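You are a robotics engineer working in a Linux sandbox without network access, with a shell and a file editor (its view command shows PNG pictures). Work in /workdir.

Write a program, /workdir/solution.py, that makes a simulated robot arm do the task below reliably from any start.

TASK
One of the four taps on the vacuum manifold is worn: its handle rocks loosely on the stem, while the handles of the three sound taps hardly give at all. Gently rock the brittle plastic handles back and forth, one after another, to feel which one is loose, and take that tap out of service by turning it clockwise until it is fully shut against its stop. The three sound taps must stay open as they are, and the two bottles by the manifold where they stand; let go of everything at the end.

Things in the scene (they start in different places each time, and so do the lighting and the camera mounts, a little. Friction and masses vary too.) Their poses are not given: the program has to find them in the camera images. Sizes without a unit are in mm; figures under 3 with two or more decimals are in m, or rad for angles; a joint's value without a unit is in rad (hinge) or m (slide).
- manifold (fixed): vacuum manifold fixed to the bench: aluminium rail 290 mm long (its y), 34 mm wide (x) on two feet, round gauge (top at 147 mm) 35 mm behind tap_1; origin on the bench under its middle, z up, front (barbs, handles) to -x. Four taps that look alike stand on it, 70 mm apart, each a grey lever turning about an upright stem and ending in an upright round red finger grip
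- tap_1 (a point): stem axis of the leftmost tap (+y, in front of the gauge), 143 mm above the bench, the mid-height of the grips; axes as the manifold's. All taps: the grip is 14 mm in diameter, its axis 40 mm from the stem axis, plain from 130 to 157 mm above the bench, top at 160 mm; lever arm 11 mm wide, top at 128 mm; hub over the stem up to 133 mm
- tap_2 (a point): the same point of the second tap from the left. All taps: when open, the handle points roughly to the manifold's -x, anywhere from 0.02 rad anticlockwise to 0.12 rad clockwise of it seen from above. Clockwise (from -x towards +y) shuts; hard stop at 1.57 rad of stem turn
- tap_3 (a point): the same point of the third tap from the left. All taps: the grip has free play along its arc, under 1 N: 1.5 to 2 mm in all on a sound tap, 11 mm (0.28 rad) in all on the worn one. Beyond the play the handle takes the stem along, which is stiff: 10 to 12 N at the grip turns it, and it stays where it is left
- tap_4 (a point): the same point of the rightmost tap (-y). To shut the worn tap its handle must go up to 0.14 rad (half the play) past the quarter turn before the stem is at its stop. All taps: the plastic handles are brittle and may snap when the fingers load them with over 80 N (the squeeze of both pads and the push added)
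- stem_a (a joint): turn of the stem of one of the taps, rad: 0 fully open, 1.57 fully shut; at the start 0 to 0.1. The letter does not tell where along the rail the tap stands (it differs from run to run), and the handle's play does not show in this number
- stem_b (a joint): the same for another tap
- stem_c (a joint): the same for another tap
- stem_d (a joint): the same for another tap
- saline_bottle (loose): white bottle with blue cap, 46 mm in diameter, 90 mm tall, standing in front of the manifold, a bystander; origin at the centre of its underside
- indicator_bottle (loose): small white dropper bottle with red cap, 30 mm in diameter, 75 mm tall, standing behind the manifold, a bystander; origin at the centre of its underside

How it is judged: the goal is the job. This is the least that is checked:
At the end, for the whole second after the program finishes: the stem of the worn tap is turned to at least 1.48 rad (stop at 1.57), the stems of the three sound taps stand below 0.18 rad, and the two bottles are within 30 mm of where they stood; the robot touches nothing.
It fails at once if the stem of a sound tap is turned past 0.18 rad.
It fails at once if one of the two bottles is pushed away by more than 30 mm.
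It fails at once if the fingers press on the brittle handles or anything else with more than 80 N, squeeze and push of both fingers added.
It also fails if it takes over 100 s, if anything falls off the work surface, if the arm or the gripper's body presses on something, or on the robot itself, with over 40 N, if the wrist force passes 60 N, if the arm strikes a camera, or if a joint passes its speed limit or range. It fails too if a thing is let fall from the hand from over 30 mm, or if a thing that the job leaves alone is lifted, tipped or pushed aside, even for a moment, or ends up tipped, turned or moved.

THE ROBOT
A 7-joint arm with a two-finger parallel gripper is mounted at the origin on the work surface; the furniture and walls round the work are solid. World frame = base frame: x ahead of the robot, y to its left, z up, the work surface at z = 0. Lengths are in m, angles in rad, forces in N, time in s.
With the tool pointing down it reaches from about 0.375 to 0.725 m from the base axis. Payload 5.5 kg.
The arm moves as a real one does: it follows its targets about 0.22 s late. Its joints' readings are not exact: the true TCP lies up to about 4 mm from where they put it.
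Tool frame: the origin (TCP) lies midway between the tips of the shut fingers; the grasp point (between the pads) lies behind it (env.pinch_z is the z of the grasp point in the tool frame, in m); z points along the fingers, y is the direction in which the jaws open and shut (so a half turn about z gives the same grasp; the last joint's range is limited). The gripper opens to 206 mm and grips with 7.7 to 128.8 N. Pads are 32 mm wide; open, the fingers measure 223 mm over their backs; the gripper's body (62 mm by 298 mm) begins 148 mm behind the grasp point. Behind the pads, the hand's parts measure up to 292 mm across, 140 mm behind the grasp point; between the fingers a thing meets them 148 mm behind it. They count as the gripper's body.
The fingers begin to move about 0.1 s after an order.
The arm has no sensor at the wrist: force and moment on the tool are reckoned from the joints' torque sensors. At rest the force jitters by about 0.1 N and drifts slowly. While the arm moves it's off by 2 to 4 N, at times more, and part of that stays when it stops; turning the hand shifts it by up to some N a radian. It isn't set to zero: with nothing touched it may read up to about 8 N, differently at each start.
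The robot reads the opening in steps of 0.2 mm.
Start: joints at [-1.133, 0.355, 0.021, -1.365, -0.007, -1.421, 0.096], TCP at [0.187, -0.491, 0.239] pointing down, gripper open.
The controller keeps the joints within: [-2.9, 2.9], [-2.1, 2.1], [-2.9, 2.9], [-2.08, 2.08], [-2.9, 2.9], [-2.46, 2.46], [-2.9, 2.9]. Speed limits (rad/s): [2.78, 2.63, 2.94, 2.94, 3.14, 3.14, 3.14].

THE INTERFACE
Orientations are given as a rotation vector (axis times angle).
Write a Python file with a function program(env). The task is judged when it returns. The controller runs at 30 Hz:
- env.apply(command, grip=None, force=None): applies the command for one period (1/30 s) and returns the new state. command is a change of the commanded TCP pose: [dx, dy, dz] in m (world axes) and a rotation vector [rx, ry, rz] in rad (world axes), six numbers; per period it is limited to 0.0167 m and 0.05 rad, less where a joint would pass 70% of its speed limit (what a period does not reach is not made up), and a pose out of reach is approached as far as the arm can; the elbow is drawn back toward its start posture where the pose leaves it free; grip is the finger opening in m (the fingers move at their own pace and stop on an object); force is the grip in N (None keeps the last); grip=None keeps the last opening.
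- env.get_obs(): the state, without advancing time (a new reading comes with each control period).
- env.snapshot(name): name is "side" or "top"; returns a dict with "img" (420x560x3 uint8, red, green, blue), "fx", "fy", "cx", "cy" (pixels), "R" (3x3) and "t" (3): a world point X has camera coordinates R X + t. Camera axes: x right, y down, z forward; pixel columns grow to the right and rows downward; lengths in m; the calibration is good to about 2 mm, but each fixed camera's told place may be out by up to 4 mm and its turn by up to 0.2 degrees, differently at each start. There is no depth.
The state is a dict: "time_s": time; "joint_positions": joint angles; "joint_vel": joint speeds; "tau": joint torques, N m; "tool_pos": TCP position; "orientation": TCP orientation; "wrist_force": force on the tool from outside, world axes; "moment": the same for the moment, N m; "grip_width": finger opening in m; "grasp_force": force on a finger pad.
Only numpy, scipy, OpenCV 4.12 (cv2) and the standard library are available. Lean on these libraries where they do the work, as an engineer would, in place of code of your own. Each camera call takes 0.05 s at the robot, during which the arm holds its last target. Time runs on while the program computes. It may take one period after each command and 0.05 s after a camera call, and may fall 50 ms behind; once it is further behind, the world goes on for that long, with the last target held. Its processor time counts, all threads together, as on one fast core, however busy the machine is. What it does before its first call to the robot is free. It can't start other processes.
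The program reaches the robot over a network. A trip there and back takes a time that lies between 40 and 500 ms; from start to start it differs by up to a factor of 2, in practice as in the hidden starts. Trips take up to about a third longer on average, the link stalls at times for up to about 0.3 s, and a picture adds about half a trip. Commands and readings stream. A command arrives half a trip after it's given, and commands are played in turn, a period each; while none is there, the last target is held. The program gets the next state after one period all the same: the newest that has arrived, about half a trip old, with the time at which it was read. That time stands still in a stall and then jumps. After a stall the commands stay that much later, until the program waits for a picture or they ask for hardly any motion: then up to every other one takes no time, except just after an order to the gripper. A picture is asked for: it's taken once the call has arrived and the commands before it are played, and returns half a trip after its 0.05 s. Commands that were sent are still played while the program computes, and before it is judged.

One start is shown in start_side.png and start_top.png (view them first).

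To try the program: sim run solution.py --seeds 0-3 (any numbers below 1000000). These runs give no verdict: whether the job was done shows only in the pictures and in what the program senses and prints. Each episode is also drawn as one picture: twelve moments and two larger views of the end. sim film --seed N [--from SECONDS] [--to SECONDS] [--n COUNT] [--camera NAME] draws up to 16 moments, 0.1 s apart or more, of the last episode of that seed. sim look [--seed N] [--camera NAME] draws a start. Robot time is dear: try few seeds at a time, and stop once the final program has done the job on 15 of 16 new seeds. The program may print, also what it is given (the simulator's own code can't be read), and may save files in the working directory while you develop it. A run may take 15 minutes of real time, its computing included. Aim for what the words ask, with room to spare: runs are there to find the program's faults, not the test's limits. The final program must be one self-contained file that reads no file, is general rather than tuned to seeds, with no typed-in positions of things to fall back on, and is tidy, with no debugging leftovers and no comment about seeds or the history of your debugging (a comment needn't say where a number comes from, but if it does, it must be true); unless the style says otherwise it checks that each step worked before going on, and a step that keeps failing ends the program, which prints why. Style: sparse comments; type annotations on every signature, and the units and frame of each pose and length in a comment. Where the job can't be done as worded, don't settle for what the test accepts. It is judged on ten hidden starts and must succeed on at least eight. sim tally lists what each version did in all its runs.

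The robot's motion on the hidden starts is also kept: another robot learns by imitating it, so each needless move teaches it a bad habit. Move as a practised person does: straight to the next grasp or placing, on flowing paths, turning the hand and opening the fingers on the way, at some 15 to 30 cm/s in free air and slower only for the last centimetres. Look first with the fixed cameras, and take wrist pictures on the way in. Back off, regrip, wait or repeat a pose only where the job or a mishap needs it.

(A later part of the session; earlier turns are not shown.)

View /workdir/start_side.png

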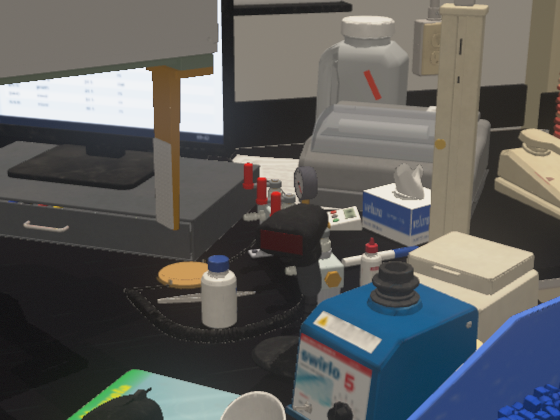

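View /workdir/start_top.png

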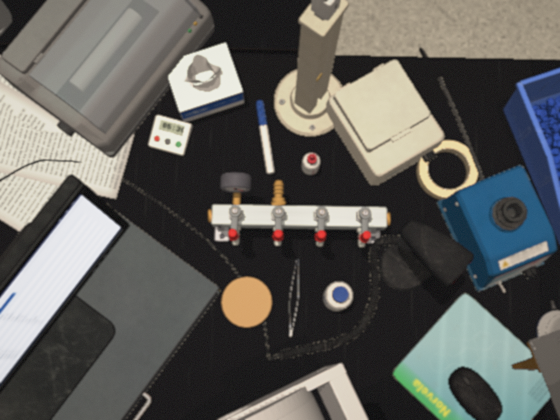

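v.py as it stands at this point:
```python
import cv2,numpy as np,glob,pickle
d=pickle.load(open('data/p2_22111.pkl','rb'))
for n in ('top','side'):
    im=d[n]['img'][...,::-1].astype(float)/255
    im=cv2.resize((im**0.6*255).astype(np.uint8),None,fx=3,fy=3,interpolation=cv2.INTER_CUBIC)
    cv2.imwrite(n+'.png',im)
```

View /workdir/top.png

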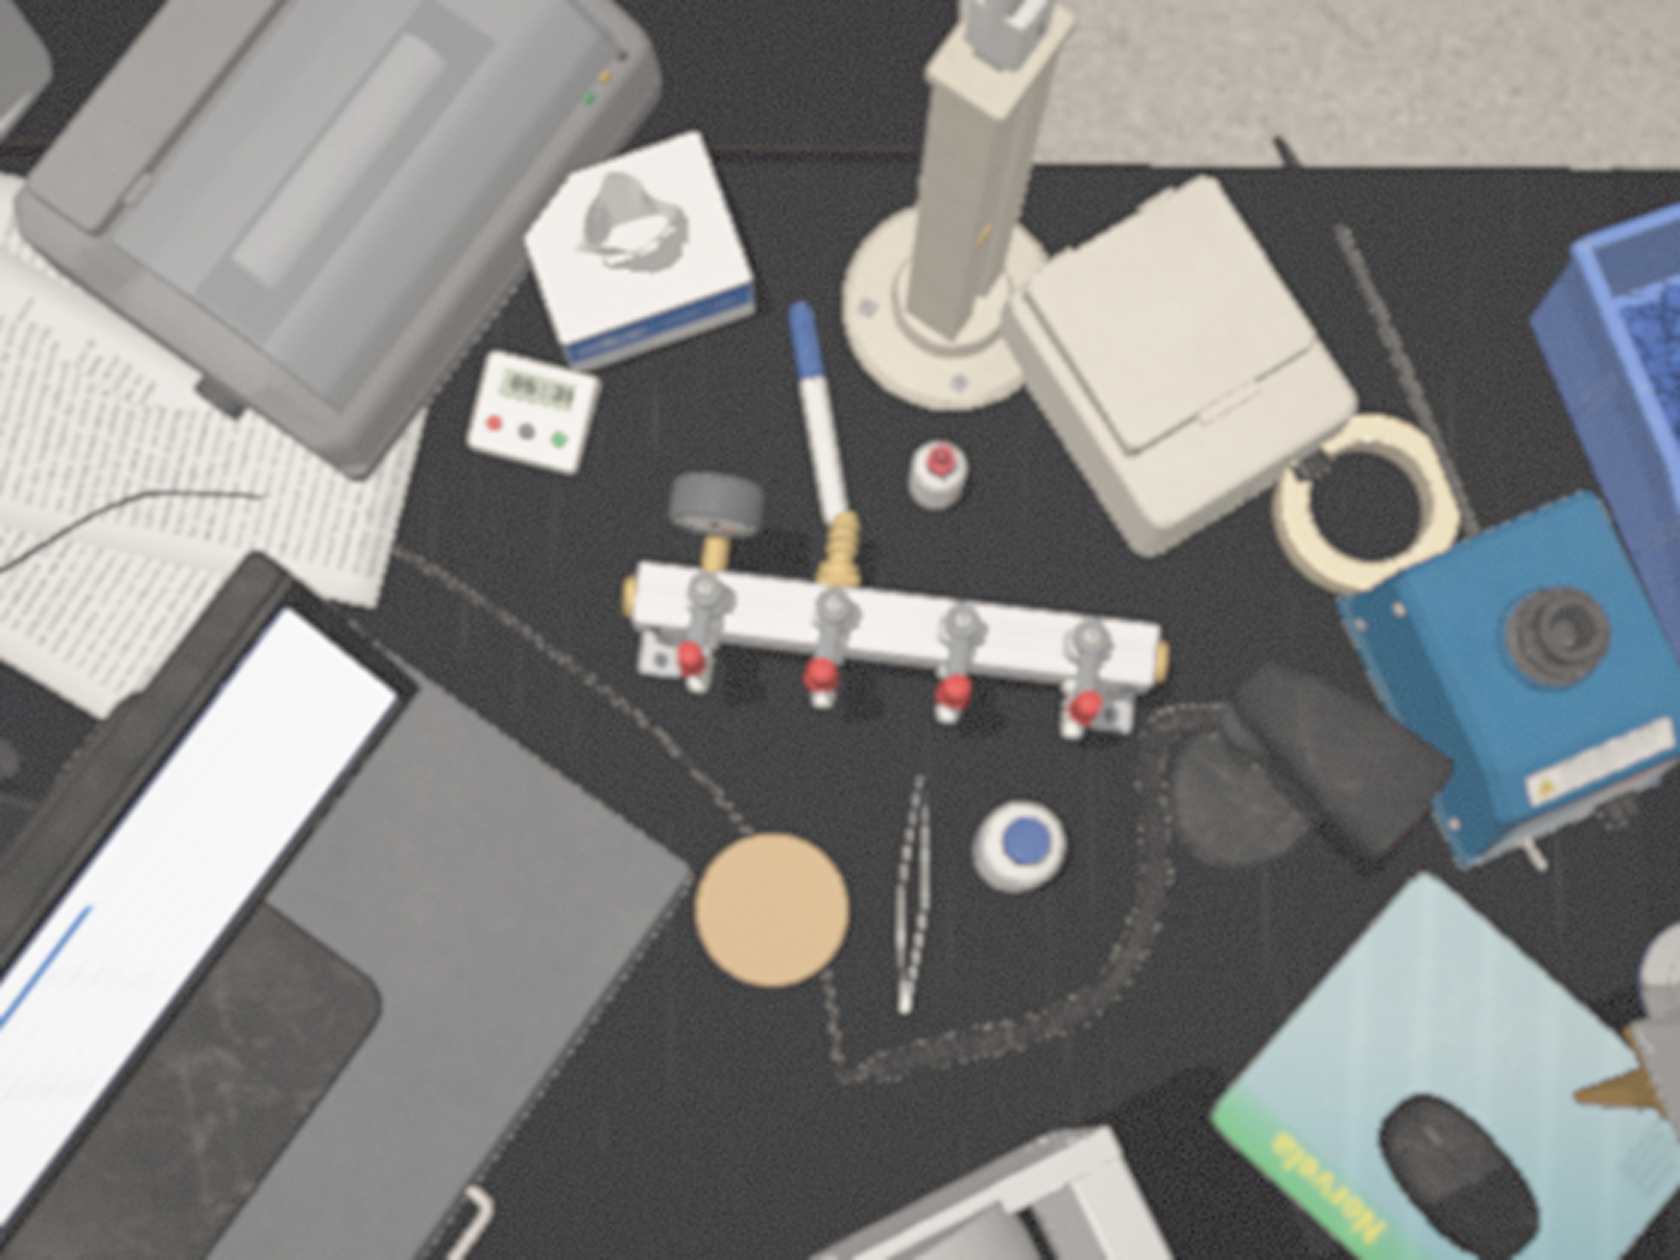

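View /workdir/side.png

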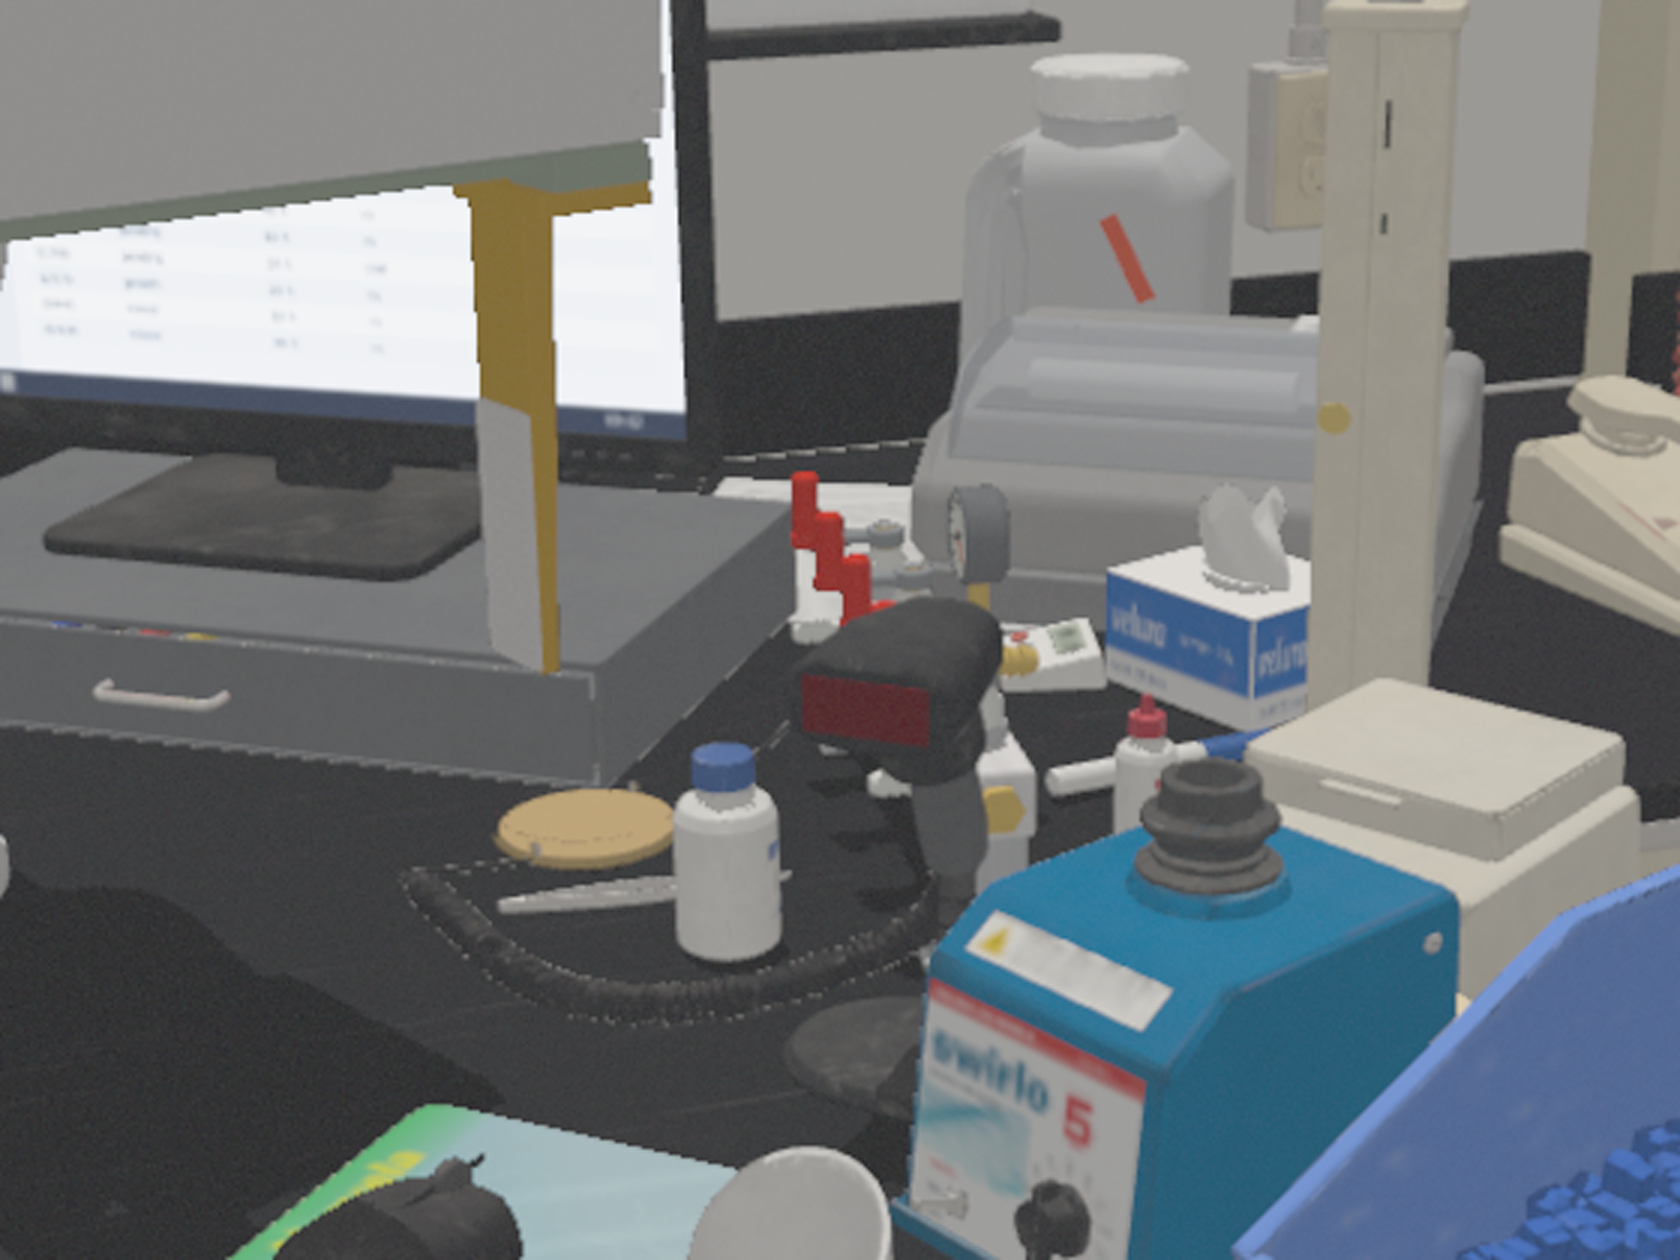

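```bash
cd /workdir; cat > v.py <<'E'
import cv2,numpy as np,glob,pickle
np.set_printoptions(precision=4,suppress=True)
d=pickle.load(open('data/p2_22111.pkl','rb'))
def P(s): return np.array([[s['fx'],0,s['cx']],[0,s['fy'],s['cy']],[0,0,1]])@np.c_[s['R'],s['t']]
def tri(a,b):
    X=cv2.triangulatePoints(P(d['top']),P(d['side']),(np.array(a,float)-1)/3,(np.array(b,float)-1)/3)[:,0];return X[:3]/X[3]
for n,a,b in [('mon br',(416,688),(722,470)),('screen br',(396,695),(686,440)),('post top near',(1000,115),(1378,15)),('dot',(985,235),(1333,418)),('scan',(1450,770),(935,680)),('scan top',(1290,700),(950,605)),('grip1',(690,655),(805,474)),('grip3',(957,688),(857,558)),('hub1',(705,588),(885,527)),('rail end',(1160,625),(1033,768)),('vortex',(1558,632),(1212,775))]:
    print(n,tri(a,b))
def bp(s,uv,z):
    C=-s['R'].T@s['t'];r=s['R'].T@np.array([((uv[0]-1)/3-s['cx'])/s['fx'],((uv[1]-1)/3-s['cy'])/s['fy'],1]);return C+r*(z-C[2])/r[2]
for z in(.35,.4,.45): print(bp(d['top'],(270,555),z))
print(bp(d['top'],(1110,1130),.1),bp(d['top'],(1110,1130),.2))
E
python3 v.py
```

```text
mon br [0.498  0.1406 0.1224]
screen br [0.4855 0.1495 0.1392]
post top near [ 0.7271 -0.159   0.3836]
dot [ 0.7205 -0.1604  0.2034]
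scan [ 0.4449 -0.3971  0.1884]
scan top [ 0.4793 -0.3163  0.1881]
grip1 [ 0.5071 -0.0079  0.1582]
grip3 [ 0.4908 -0.1483  0.157 ]
hub1 [ 0.5473 -0.0138  0.1281]
rail end [ 0.5334 -0.2643  0.0932]
vortex [ 0.5225 -0.4634  0.1654]
[0.523  0.1705 0.35  ]
[0.5131 0.159  0.4   ]
[0.5033 0.1476 0.45  ]
[ 0.2619 -0.2323  0.1   ] [ 0.266 -0.22   0.2  ]
```

```bash
cd /workdir; cat > vis.py <<'E'
import cv2,numpy as np,itertools
def lift(shot,uv,z):
    R,t=np.asarray(shot['R']),np.asarray(shot['t'])
    eye=-R.T@t
    uv=np.atleast_2d(uv)
    rays=np.c_[(uv[:,0]-shot['cx'])/shot['fx'],(uv[:,1]-shot['cy'])/shot['fy'],np.ones(len(uv))]@R
    return (eye+rays*((z-eye[2])/rays[:,2:]))[:,:2]
def grips(shot):
    img=shot['img'].astype(np.float32)
    red=(img[...,0]-img[...,1:].max(2))/(img[...,0]+20)
    n,lab,st,cen=cv2.connectedComponentsWithStats((red>0.4).astype(np.uint8))
    pts=lift(shot,cen[[i for i in range(1,n) if 25<st[i,4]<220]],0.143)
    best=None
    for c in itertools.combinations(pts,4):
        c=np.array(sorted(c,key=lambda p:-p[1]))
        a=c[0]-c[3];a/=np.linalg.norm(a)
        e=np.abs(c-c.mean(0)-np.outer([.105,.035,-.035,-.105],a)).max()
        if best is None or e<best[0]: best=(e,c)
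    c=best[1]
    a=np.linalg.svd(c-c.mean(0))[2][0]; a*=np.sign(a[1])
    return c,np.arctan2(-a[0],a[1]),best[0],st[1:,4]
if __name__=='__main__':
    import glob,pickle
    np.set_printoptions(precision=4,suppress=True)
    for f in sorted(glob.glob('data/p*.pkl')):
        d=pickle.load(open(f,'rb'));c,y,e,a=grips(d['top']);print(f,c,y,e,a)
        print((c-c.mean(0))@np.array([[np.cos(y),-np.sin(y)],[np.sin(y),np.cos(y)]]))
E
python3 vis.py
python3 - <<'E'
v=open('/workdir/vis.py').read().split("if __name__")[0]
open('/workdir/exp1.py','w').write(v+'''
import pickle
from scipy.spatial.transform import Rotation as Ro
def program(env):
    L=[];S=[]
    o=env.get_obs(); shot=env.snapshot('top'); S.append(shot)
    c,yaw,_,_=grips(shot)
    ex=np.array([np.cos(yaw),np.sin(yaw),0]);ey=np.array([-ex[1],ex[0],0]);ez=np.array([0,0,1.])
    st=dict(p=o['tool_pos'].copy(),R=Ro.from_rotvec(o['orientation']),o=o,g=.2,tag='')
    def step(p,R,g=None):
        if g is not None: st['g']=g
        st['o']=env.apply(np.r_[p-st['p'],(R*st['R'].inv()).as_rotvec()],grip=g,force=7.7)
        st['p']=p;st['R']=R
        L.append(dict(st['o'],cmd=p.copy(),g=st['g'],tag=st['tag']))
    def down(a): return Ro.from_euler('z',a-np.pi/2)*Ro.from_euler('x',np.pi)*Ro.from_euler('z',0)
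    R0=min((down(yaw),down(yaw+np.pi)),key=lambda r:(r*st['R'].inv()).magnitude())
    def move(p,T,R=None,g=None,lin=False):
        p0,Ra=st['p'],st['R'];rv=np.zeros(3) if R is None else (R*Ra.inv()).as_rotvec();n=int(T*30)
        for i in range(1,n+1):
            s=i/n
            if not lin: s=s**3*(10-15*s+6*s*s)
            step(p0+s*(p-p0),Ro.from_rotvec(s*rv)*Ra,g if i==1 else None)
    def wait(T,g=None): move(st['p'],T,g=g)
    try:
        st['tag']='go'
        move(np.r_[c[3],.225],2.5,R0,.04)
        move(np.r_[c[3],.141],1.0);wait(1)
        def rock(v,A):
            p=st['p']
            move(p-A*ey,A/v,lin=True);wait(.5);move(p+A*ey,2*A/v,lin=True);wait(.5);move(p,A/v,lin=True);wait(.7)
        st['tag']='air';rock(.003,.003);rock(.008,.003)
        off=np.zeros(3)
        for k in (3,2,1,0):
            st['tag']='go%d'%k
            if k<3: move(np.r_[c[k],.141]+off,.8);wait(.6)
            f0=st['o']['wrist_force'].copy()
            st['tag']='close%d'%k
            wait(1.5,0.)
            e=(st['o']['grip_width']-.014)/2; f=(st['o']['wrist_force']-f0)@ex
            print(k,st['o']['grip_width'],f,st['o']['grasp_force'])
            if abs(f)>2:
                d=np.sign(f)*(max(e,0)+.0003)*ex; off+=d; move(st['p']+d,.6);wait(1)
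            st['tag']='rock%d'%k
            rock(.003,.0025)
            wait(.6,.034)
        move(st['p']+.08*ez,.8);move(np.array([.3,-.4,.24]),2);wait(.5)
        S.append(env.snapshot('top'))
        print(grips(S[-1])[0]-c)
    finally:
        pickle.dump((L,S,yaw),open('data/exp1.pkl','wb'))
''')
E
sim run exp1.py --seeds 0
```

```text
data/p0_1101.pkl [[ 0.4754  0.042 ]
 [ 0.4816 -0.0231]
 [ 0.4879 -0.0963]
 [ 0.4938 -0.165 ]] 0.08806907857445835 0.002592050880204644 [ 12  63 100 112 101  89]
[[-0.0002  0.103 ]
 [ 0.0002  0.0376]
 [ 0.0001 -0.0359]
 [-0.0001 -0.1048]]
data/p1_15598.pkl [[ 0.4667 -0.0161]
 [ 0.4676 -0.0865]
 [ 0.4684 -0.1585]
 [ 0.4686 -0.2283]] 0.009367716891625591 0.0012643773083827609 [ 13  60  86 105 105  77]
[[-0.0001  0.1063]
 [ 0.0001  0.0359]
 [ 0.0002 -0.0362]
 [-0.0002 -0.1059]]
data/p2_22111.pkl [[ 0.5087 -0.0076]
 [ 0.5005 -0.0767]
 [ 0.4918 -0.1479]
 [ 0.4837 -0.2173]] -0.1194179187621302 0.0009237716228380766 [ 14  61  84 107 114  91]
[[ 0.      0.1055]
 [ 0.0001  0.0359]
 [-0.0001 -0.0358]
 [ 0.0001 -0.1057]]
data/p3_1809.pkl [[ 0.4904 -0.0038]
 [ 0.4837 -0.073 ]
 [ 0.4764 -0.1441]
 [ 0.4696 -0.2132]] -0.09950707164472877 0.0007788140005320215 [ 10  60  73  96 101  84]
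[[-0.      0.1052]
 [ 0.0001  0.0358]
 [-0.0001 -0.0358]
 [ 0.     -0.1052]]
seed 0: ran (57.45 s)
  peaks (forces smoothed over 0.04 s; joint_speed as a share of its limit): {'wrist_N': 19.95, 'joint_speed': 0.31}
  printed:
    3 0.013746 -15.67500844760404 7.725056316121481
    2 0.013398 -4.275640885309945 7.698504254221916
    1 0.013398 -4.297557482007421 7.695649224333465
    0 0.013398 -4.883157964173258 7.623386823376563
    [[-5.94792866e-05  4.17072956e-04]
     [ 9.46188258e-05  3.25728851e-04]
     [ 2.67311055e-04  4.53427983e-04]
     [-4.57778495e-04 -2.56236830e-03]]
seed 0 drawn, picture: /workdir/pics/film_5_0.png
1 run
```

```bash
cd /workdir; cat > plot.py <<'E'
import cv2,numpy as np,pickle,sys
def plot(t,panels,fn,W=1800,H=230):
    out=[]
    for name,ys in panels:
        im=np.full((H,W,3),255,np.uint8);ys=[np.asarray(y,float) for y in ys]
        lo=min(y.min() for y in ys);hi=max(y.max() for y in ys)+1e-9
        X=lambda v:60+(v-t[0])/(t[-1]-t[0])*(W-70);Y=lambda v:H-15-(v-lo)/(hi-lo)*(H-30)
        s=10**np.floor(np.log10((hi-lo)/2.5)); s*=2 if (hi-lo)/s>12 else 1
        for v in np.arange(np.ceil(lo/s)*s,hi,s):
            cv2.line(im,(60,int(Y(v))),(W,int(Y(v))),(220,)*3);cv2.putText(im,'%.3g'%v,(2,int(Y(v))+4),0,.4,(0,0,0))
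        for v in range(int(t[0])+1,int(t[-1])+1):
            cv2.line(im,(int(X(v)),0),(int(X(v)),H),(220,)*3);cv2.putText(im,str(v),(int(X(v)),H-2),0,.35,(0,0,0))
        for y,c in zip(ys,[(0,0,255),(0,150,0),(255,0,0),(0,0,0),(200,0,200),(0,180,220),(180,180,0)]):
            cv2.polylines(im,[np.c_[X(t),Y(y)].astype(np.int32)],False,c,1,cv2.LINE_AA)
        cv2.putText(im,name,(70,14),0,.5,(0,0,0));out.append(im)
    cv2.imwrite(fn,np.vstack(out))
if __name__=='__main__':
    L,S,yaw=pickle.load(open(sys.argv[1],'rb'))
    a,b=float(sys.argv[2]),float(sys.argv[3])
    L=[l for l in L if a<=l['time_s']<=b];A=lambda k:np.array([l[k] for l in L])
    M=np.array([[np.cos(yaw),-np.sin(yaw),0],[np.sin(yaw),np.cos(yaw),0],[0,0,1]])
    t=A('time_s');p=A('tool_pos')@M*1e3;c=A('cmd')@M*1e3;f=A('wrist_force')@M;m=A('moment')@M;tau=A('tau')
    wrap=lambda y:(y-c[0,1]+35)%70-35
    plot(t,[('x cmd, meas',[c[:,0]-c[0,0],p[:,0]-c[0,0]]),('y',[np.clip(wrap(c[:,1]),-8,8),np.clip(wrap(p[:,1]),-8,8)]),('F',(f-f[0]).T),('M',(m-m[0]).T),('tau567',(tau-tau[0]).T[4:]),('w, gf',[np.minimum(A('grip_width')*1e3,22),A('grasp_force')])],'plot.png')
E
python3 plot.py data/exp1.pkl 4.3 30; cp plot.png plot0.png;  python3 plot.py data/exp1.pkl 26 53
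```

View /workdir/plot0.png

View /workdir/plot.png

View /workdir/pics/film_5_0.png

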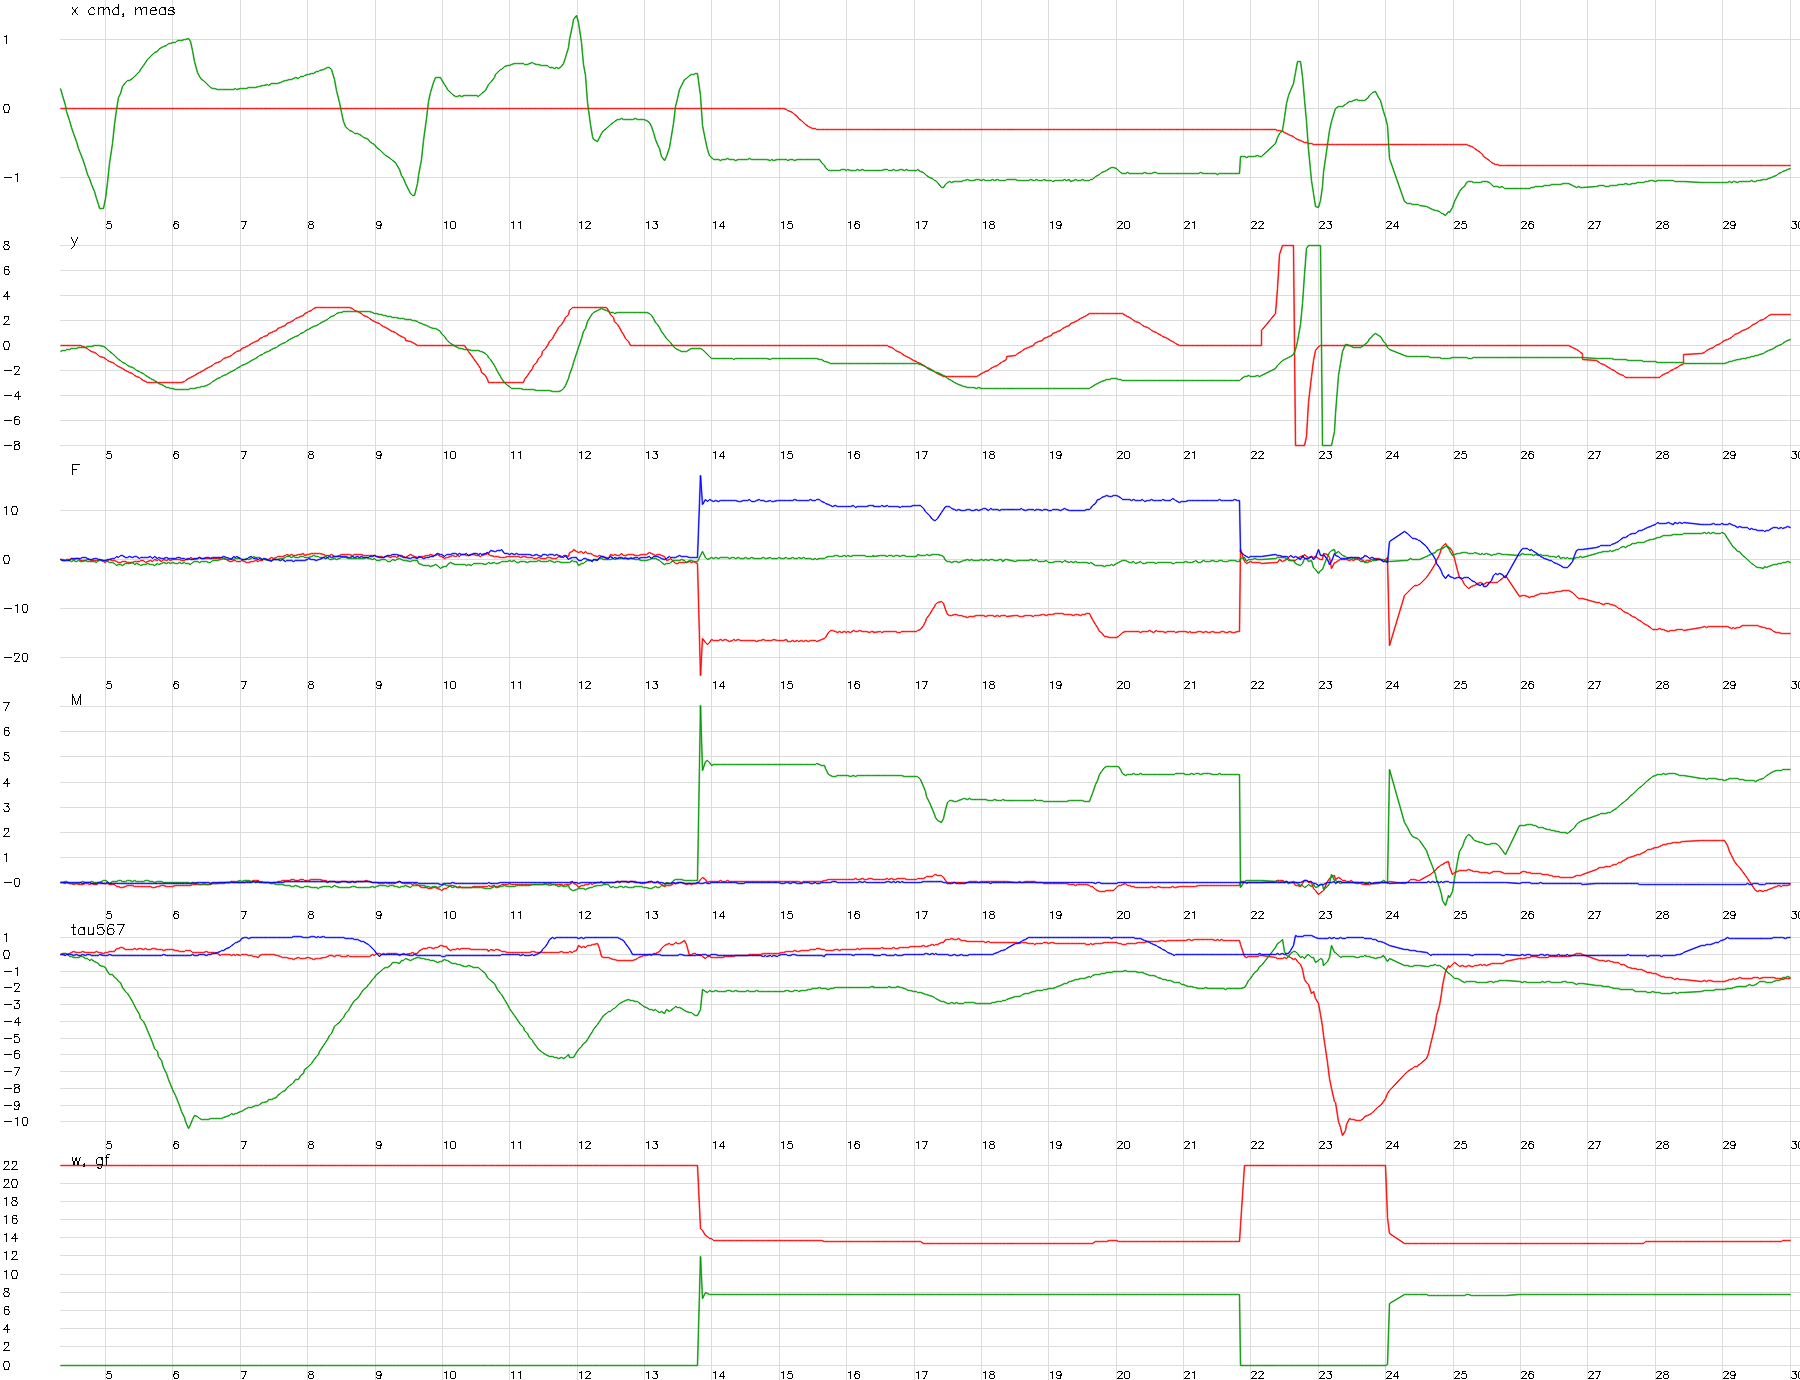

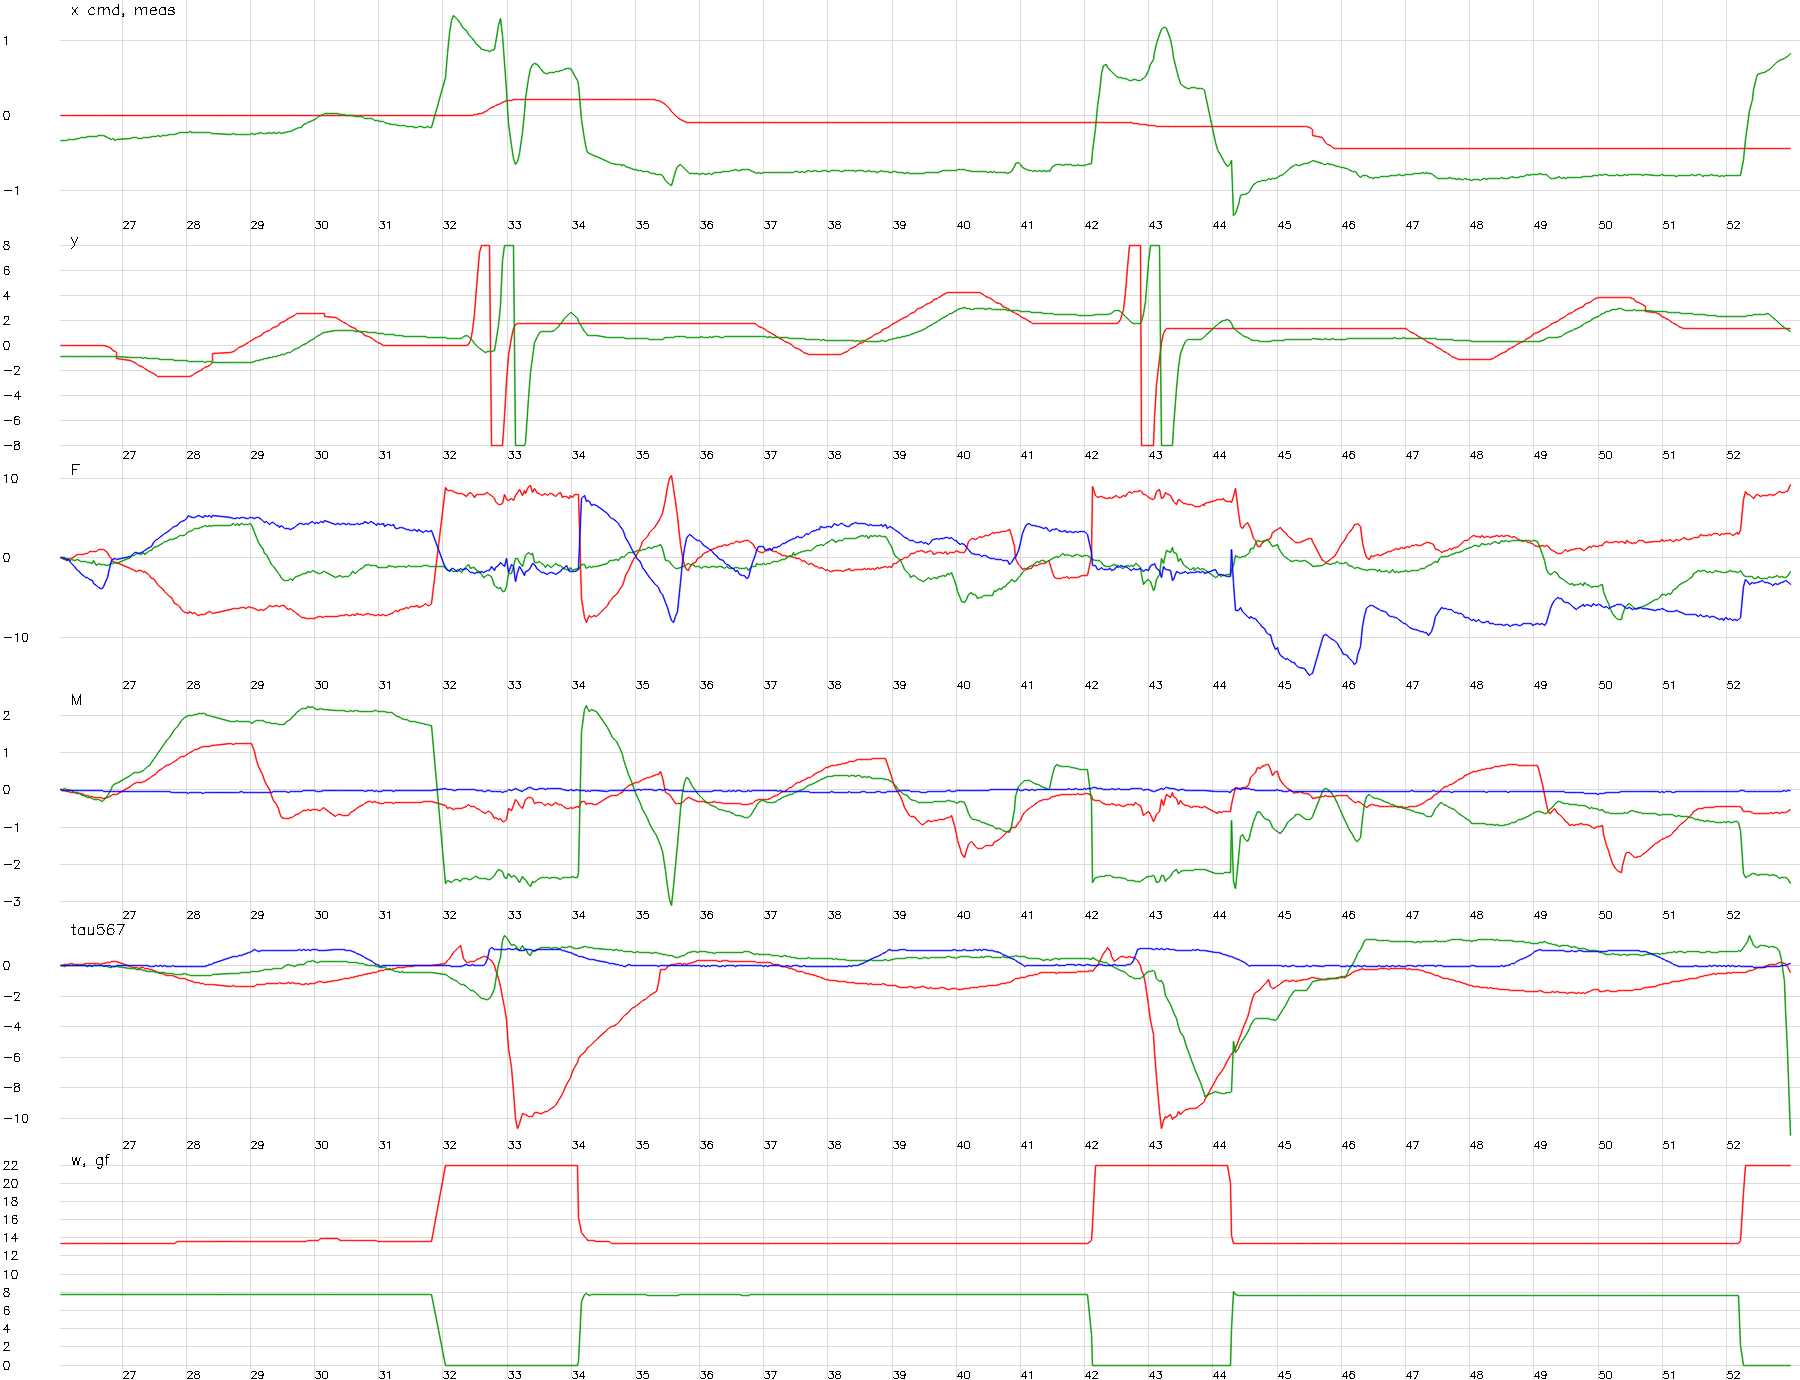

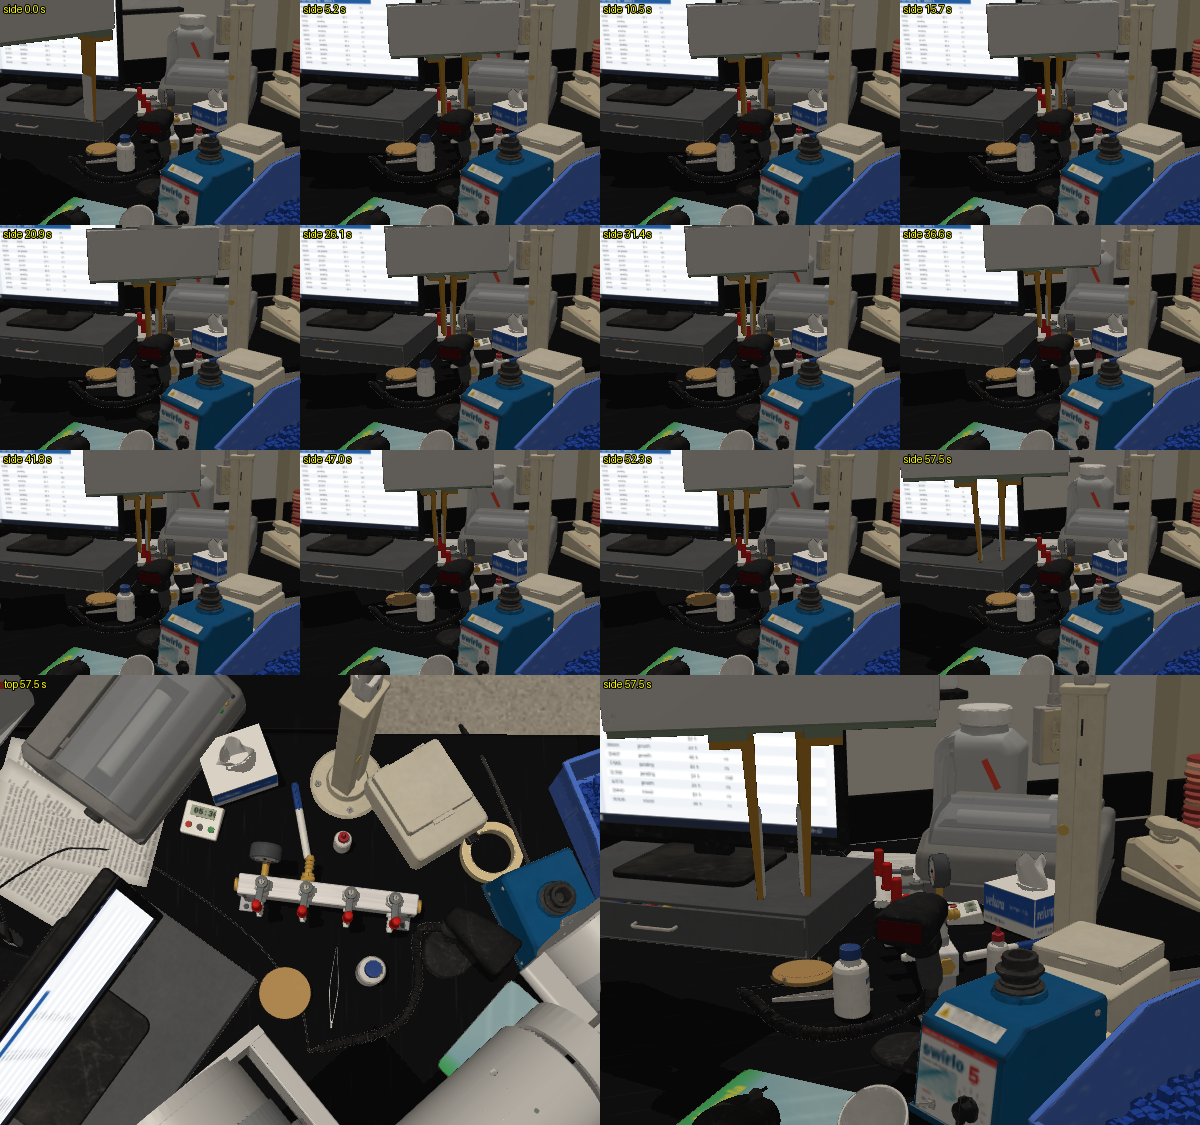

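```bash
cd /workdir; cat > v.py <<'E'
from plot import *
from scipy.spatial.transform import Rotation as Ro
np.set_printoptions(precision=3,suppress=True,linewidth=200)
L0,S,yaw=pickle.load(open('data/exp1.pkl','rb'))
M=np.array([[np.cos(yaw),-np.sin(yaw),0],[np.sin(yaw),np.cos(yaw),0],[0,0,1]])
for fn,a,b in(('plot0.png',4.2,22),('plot.png',34,52)):
  L=[l for l in L0 if a<=l['time_s']<=b];A=lambda k:np.array([l[k] for l in L])
  t=A('time_s');q=A('joint_positions');tau=A('tau');p=A('tool_pos')@M*1e3;c=A('cmd')@M*1e3;f=A('wrist_force')@M
  print(q[0])
  dq=(q-q[0])*1e3
  if a>30: dq=dq-np.where(t[:,None]>43.2,dq[t>44.5][0],0);dq=np.clip(dq,-10,10)
  r=(Ro.from_rotvec(A('orientation'))*Ro.from_rotvec(L[0]['orientation']).inv()).as_rotvec()*1e3
  plot(t,[('err xyz',np.clip(p-c,-4,4).T),('q1234',dq.T[:4]),('q567',dq.T[4:]),('tau1234',(tau-tau[0]).T[:4]),('rot',r.T),('Fy, Mx/.29',[f[:,1]-f[0,1],(A('moment')@M)[:,0]/.29])],fn)
dt=np.diff([l['time_s'] for l in L0]);print(np.unique(np.round(dt*30,1),return_counts=True))
E
python3 v.py
```

View /workdir/plot0.png

View /workdir/plot.png

```text
[-0.364  0.417  0.043 -1.545 -0.02  -1.178  1.373]
[-0.046  0.383 -0.016 -1.604  0.006 -1.154  1.625]
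(array([0. , 0.2, 0.5, 0.7, 0.8, 1. , 1.2, 1.3, 1.5, 2.2, 2.5, 3. , 3.8, 4.3, 4.7, 4.8, 5.2, 5.3, 6.2, 6.3, 6.5, 6.8, 8.3]), array([ 59,   3,  72, 250, 153, 669, 120, 246,  84,   2,   1,   2,   1,   1,   1,   1,   1,   1,   2,   1,   1,   1,   1]))
```

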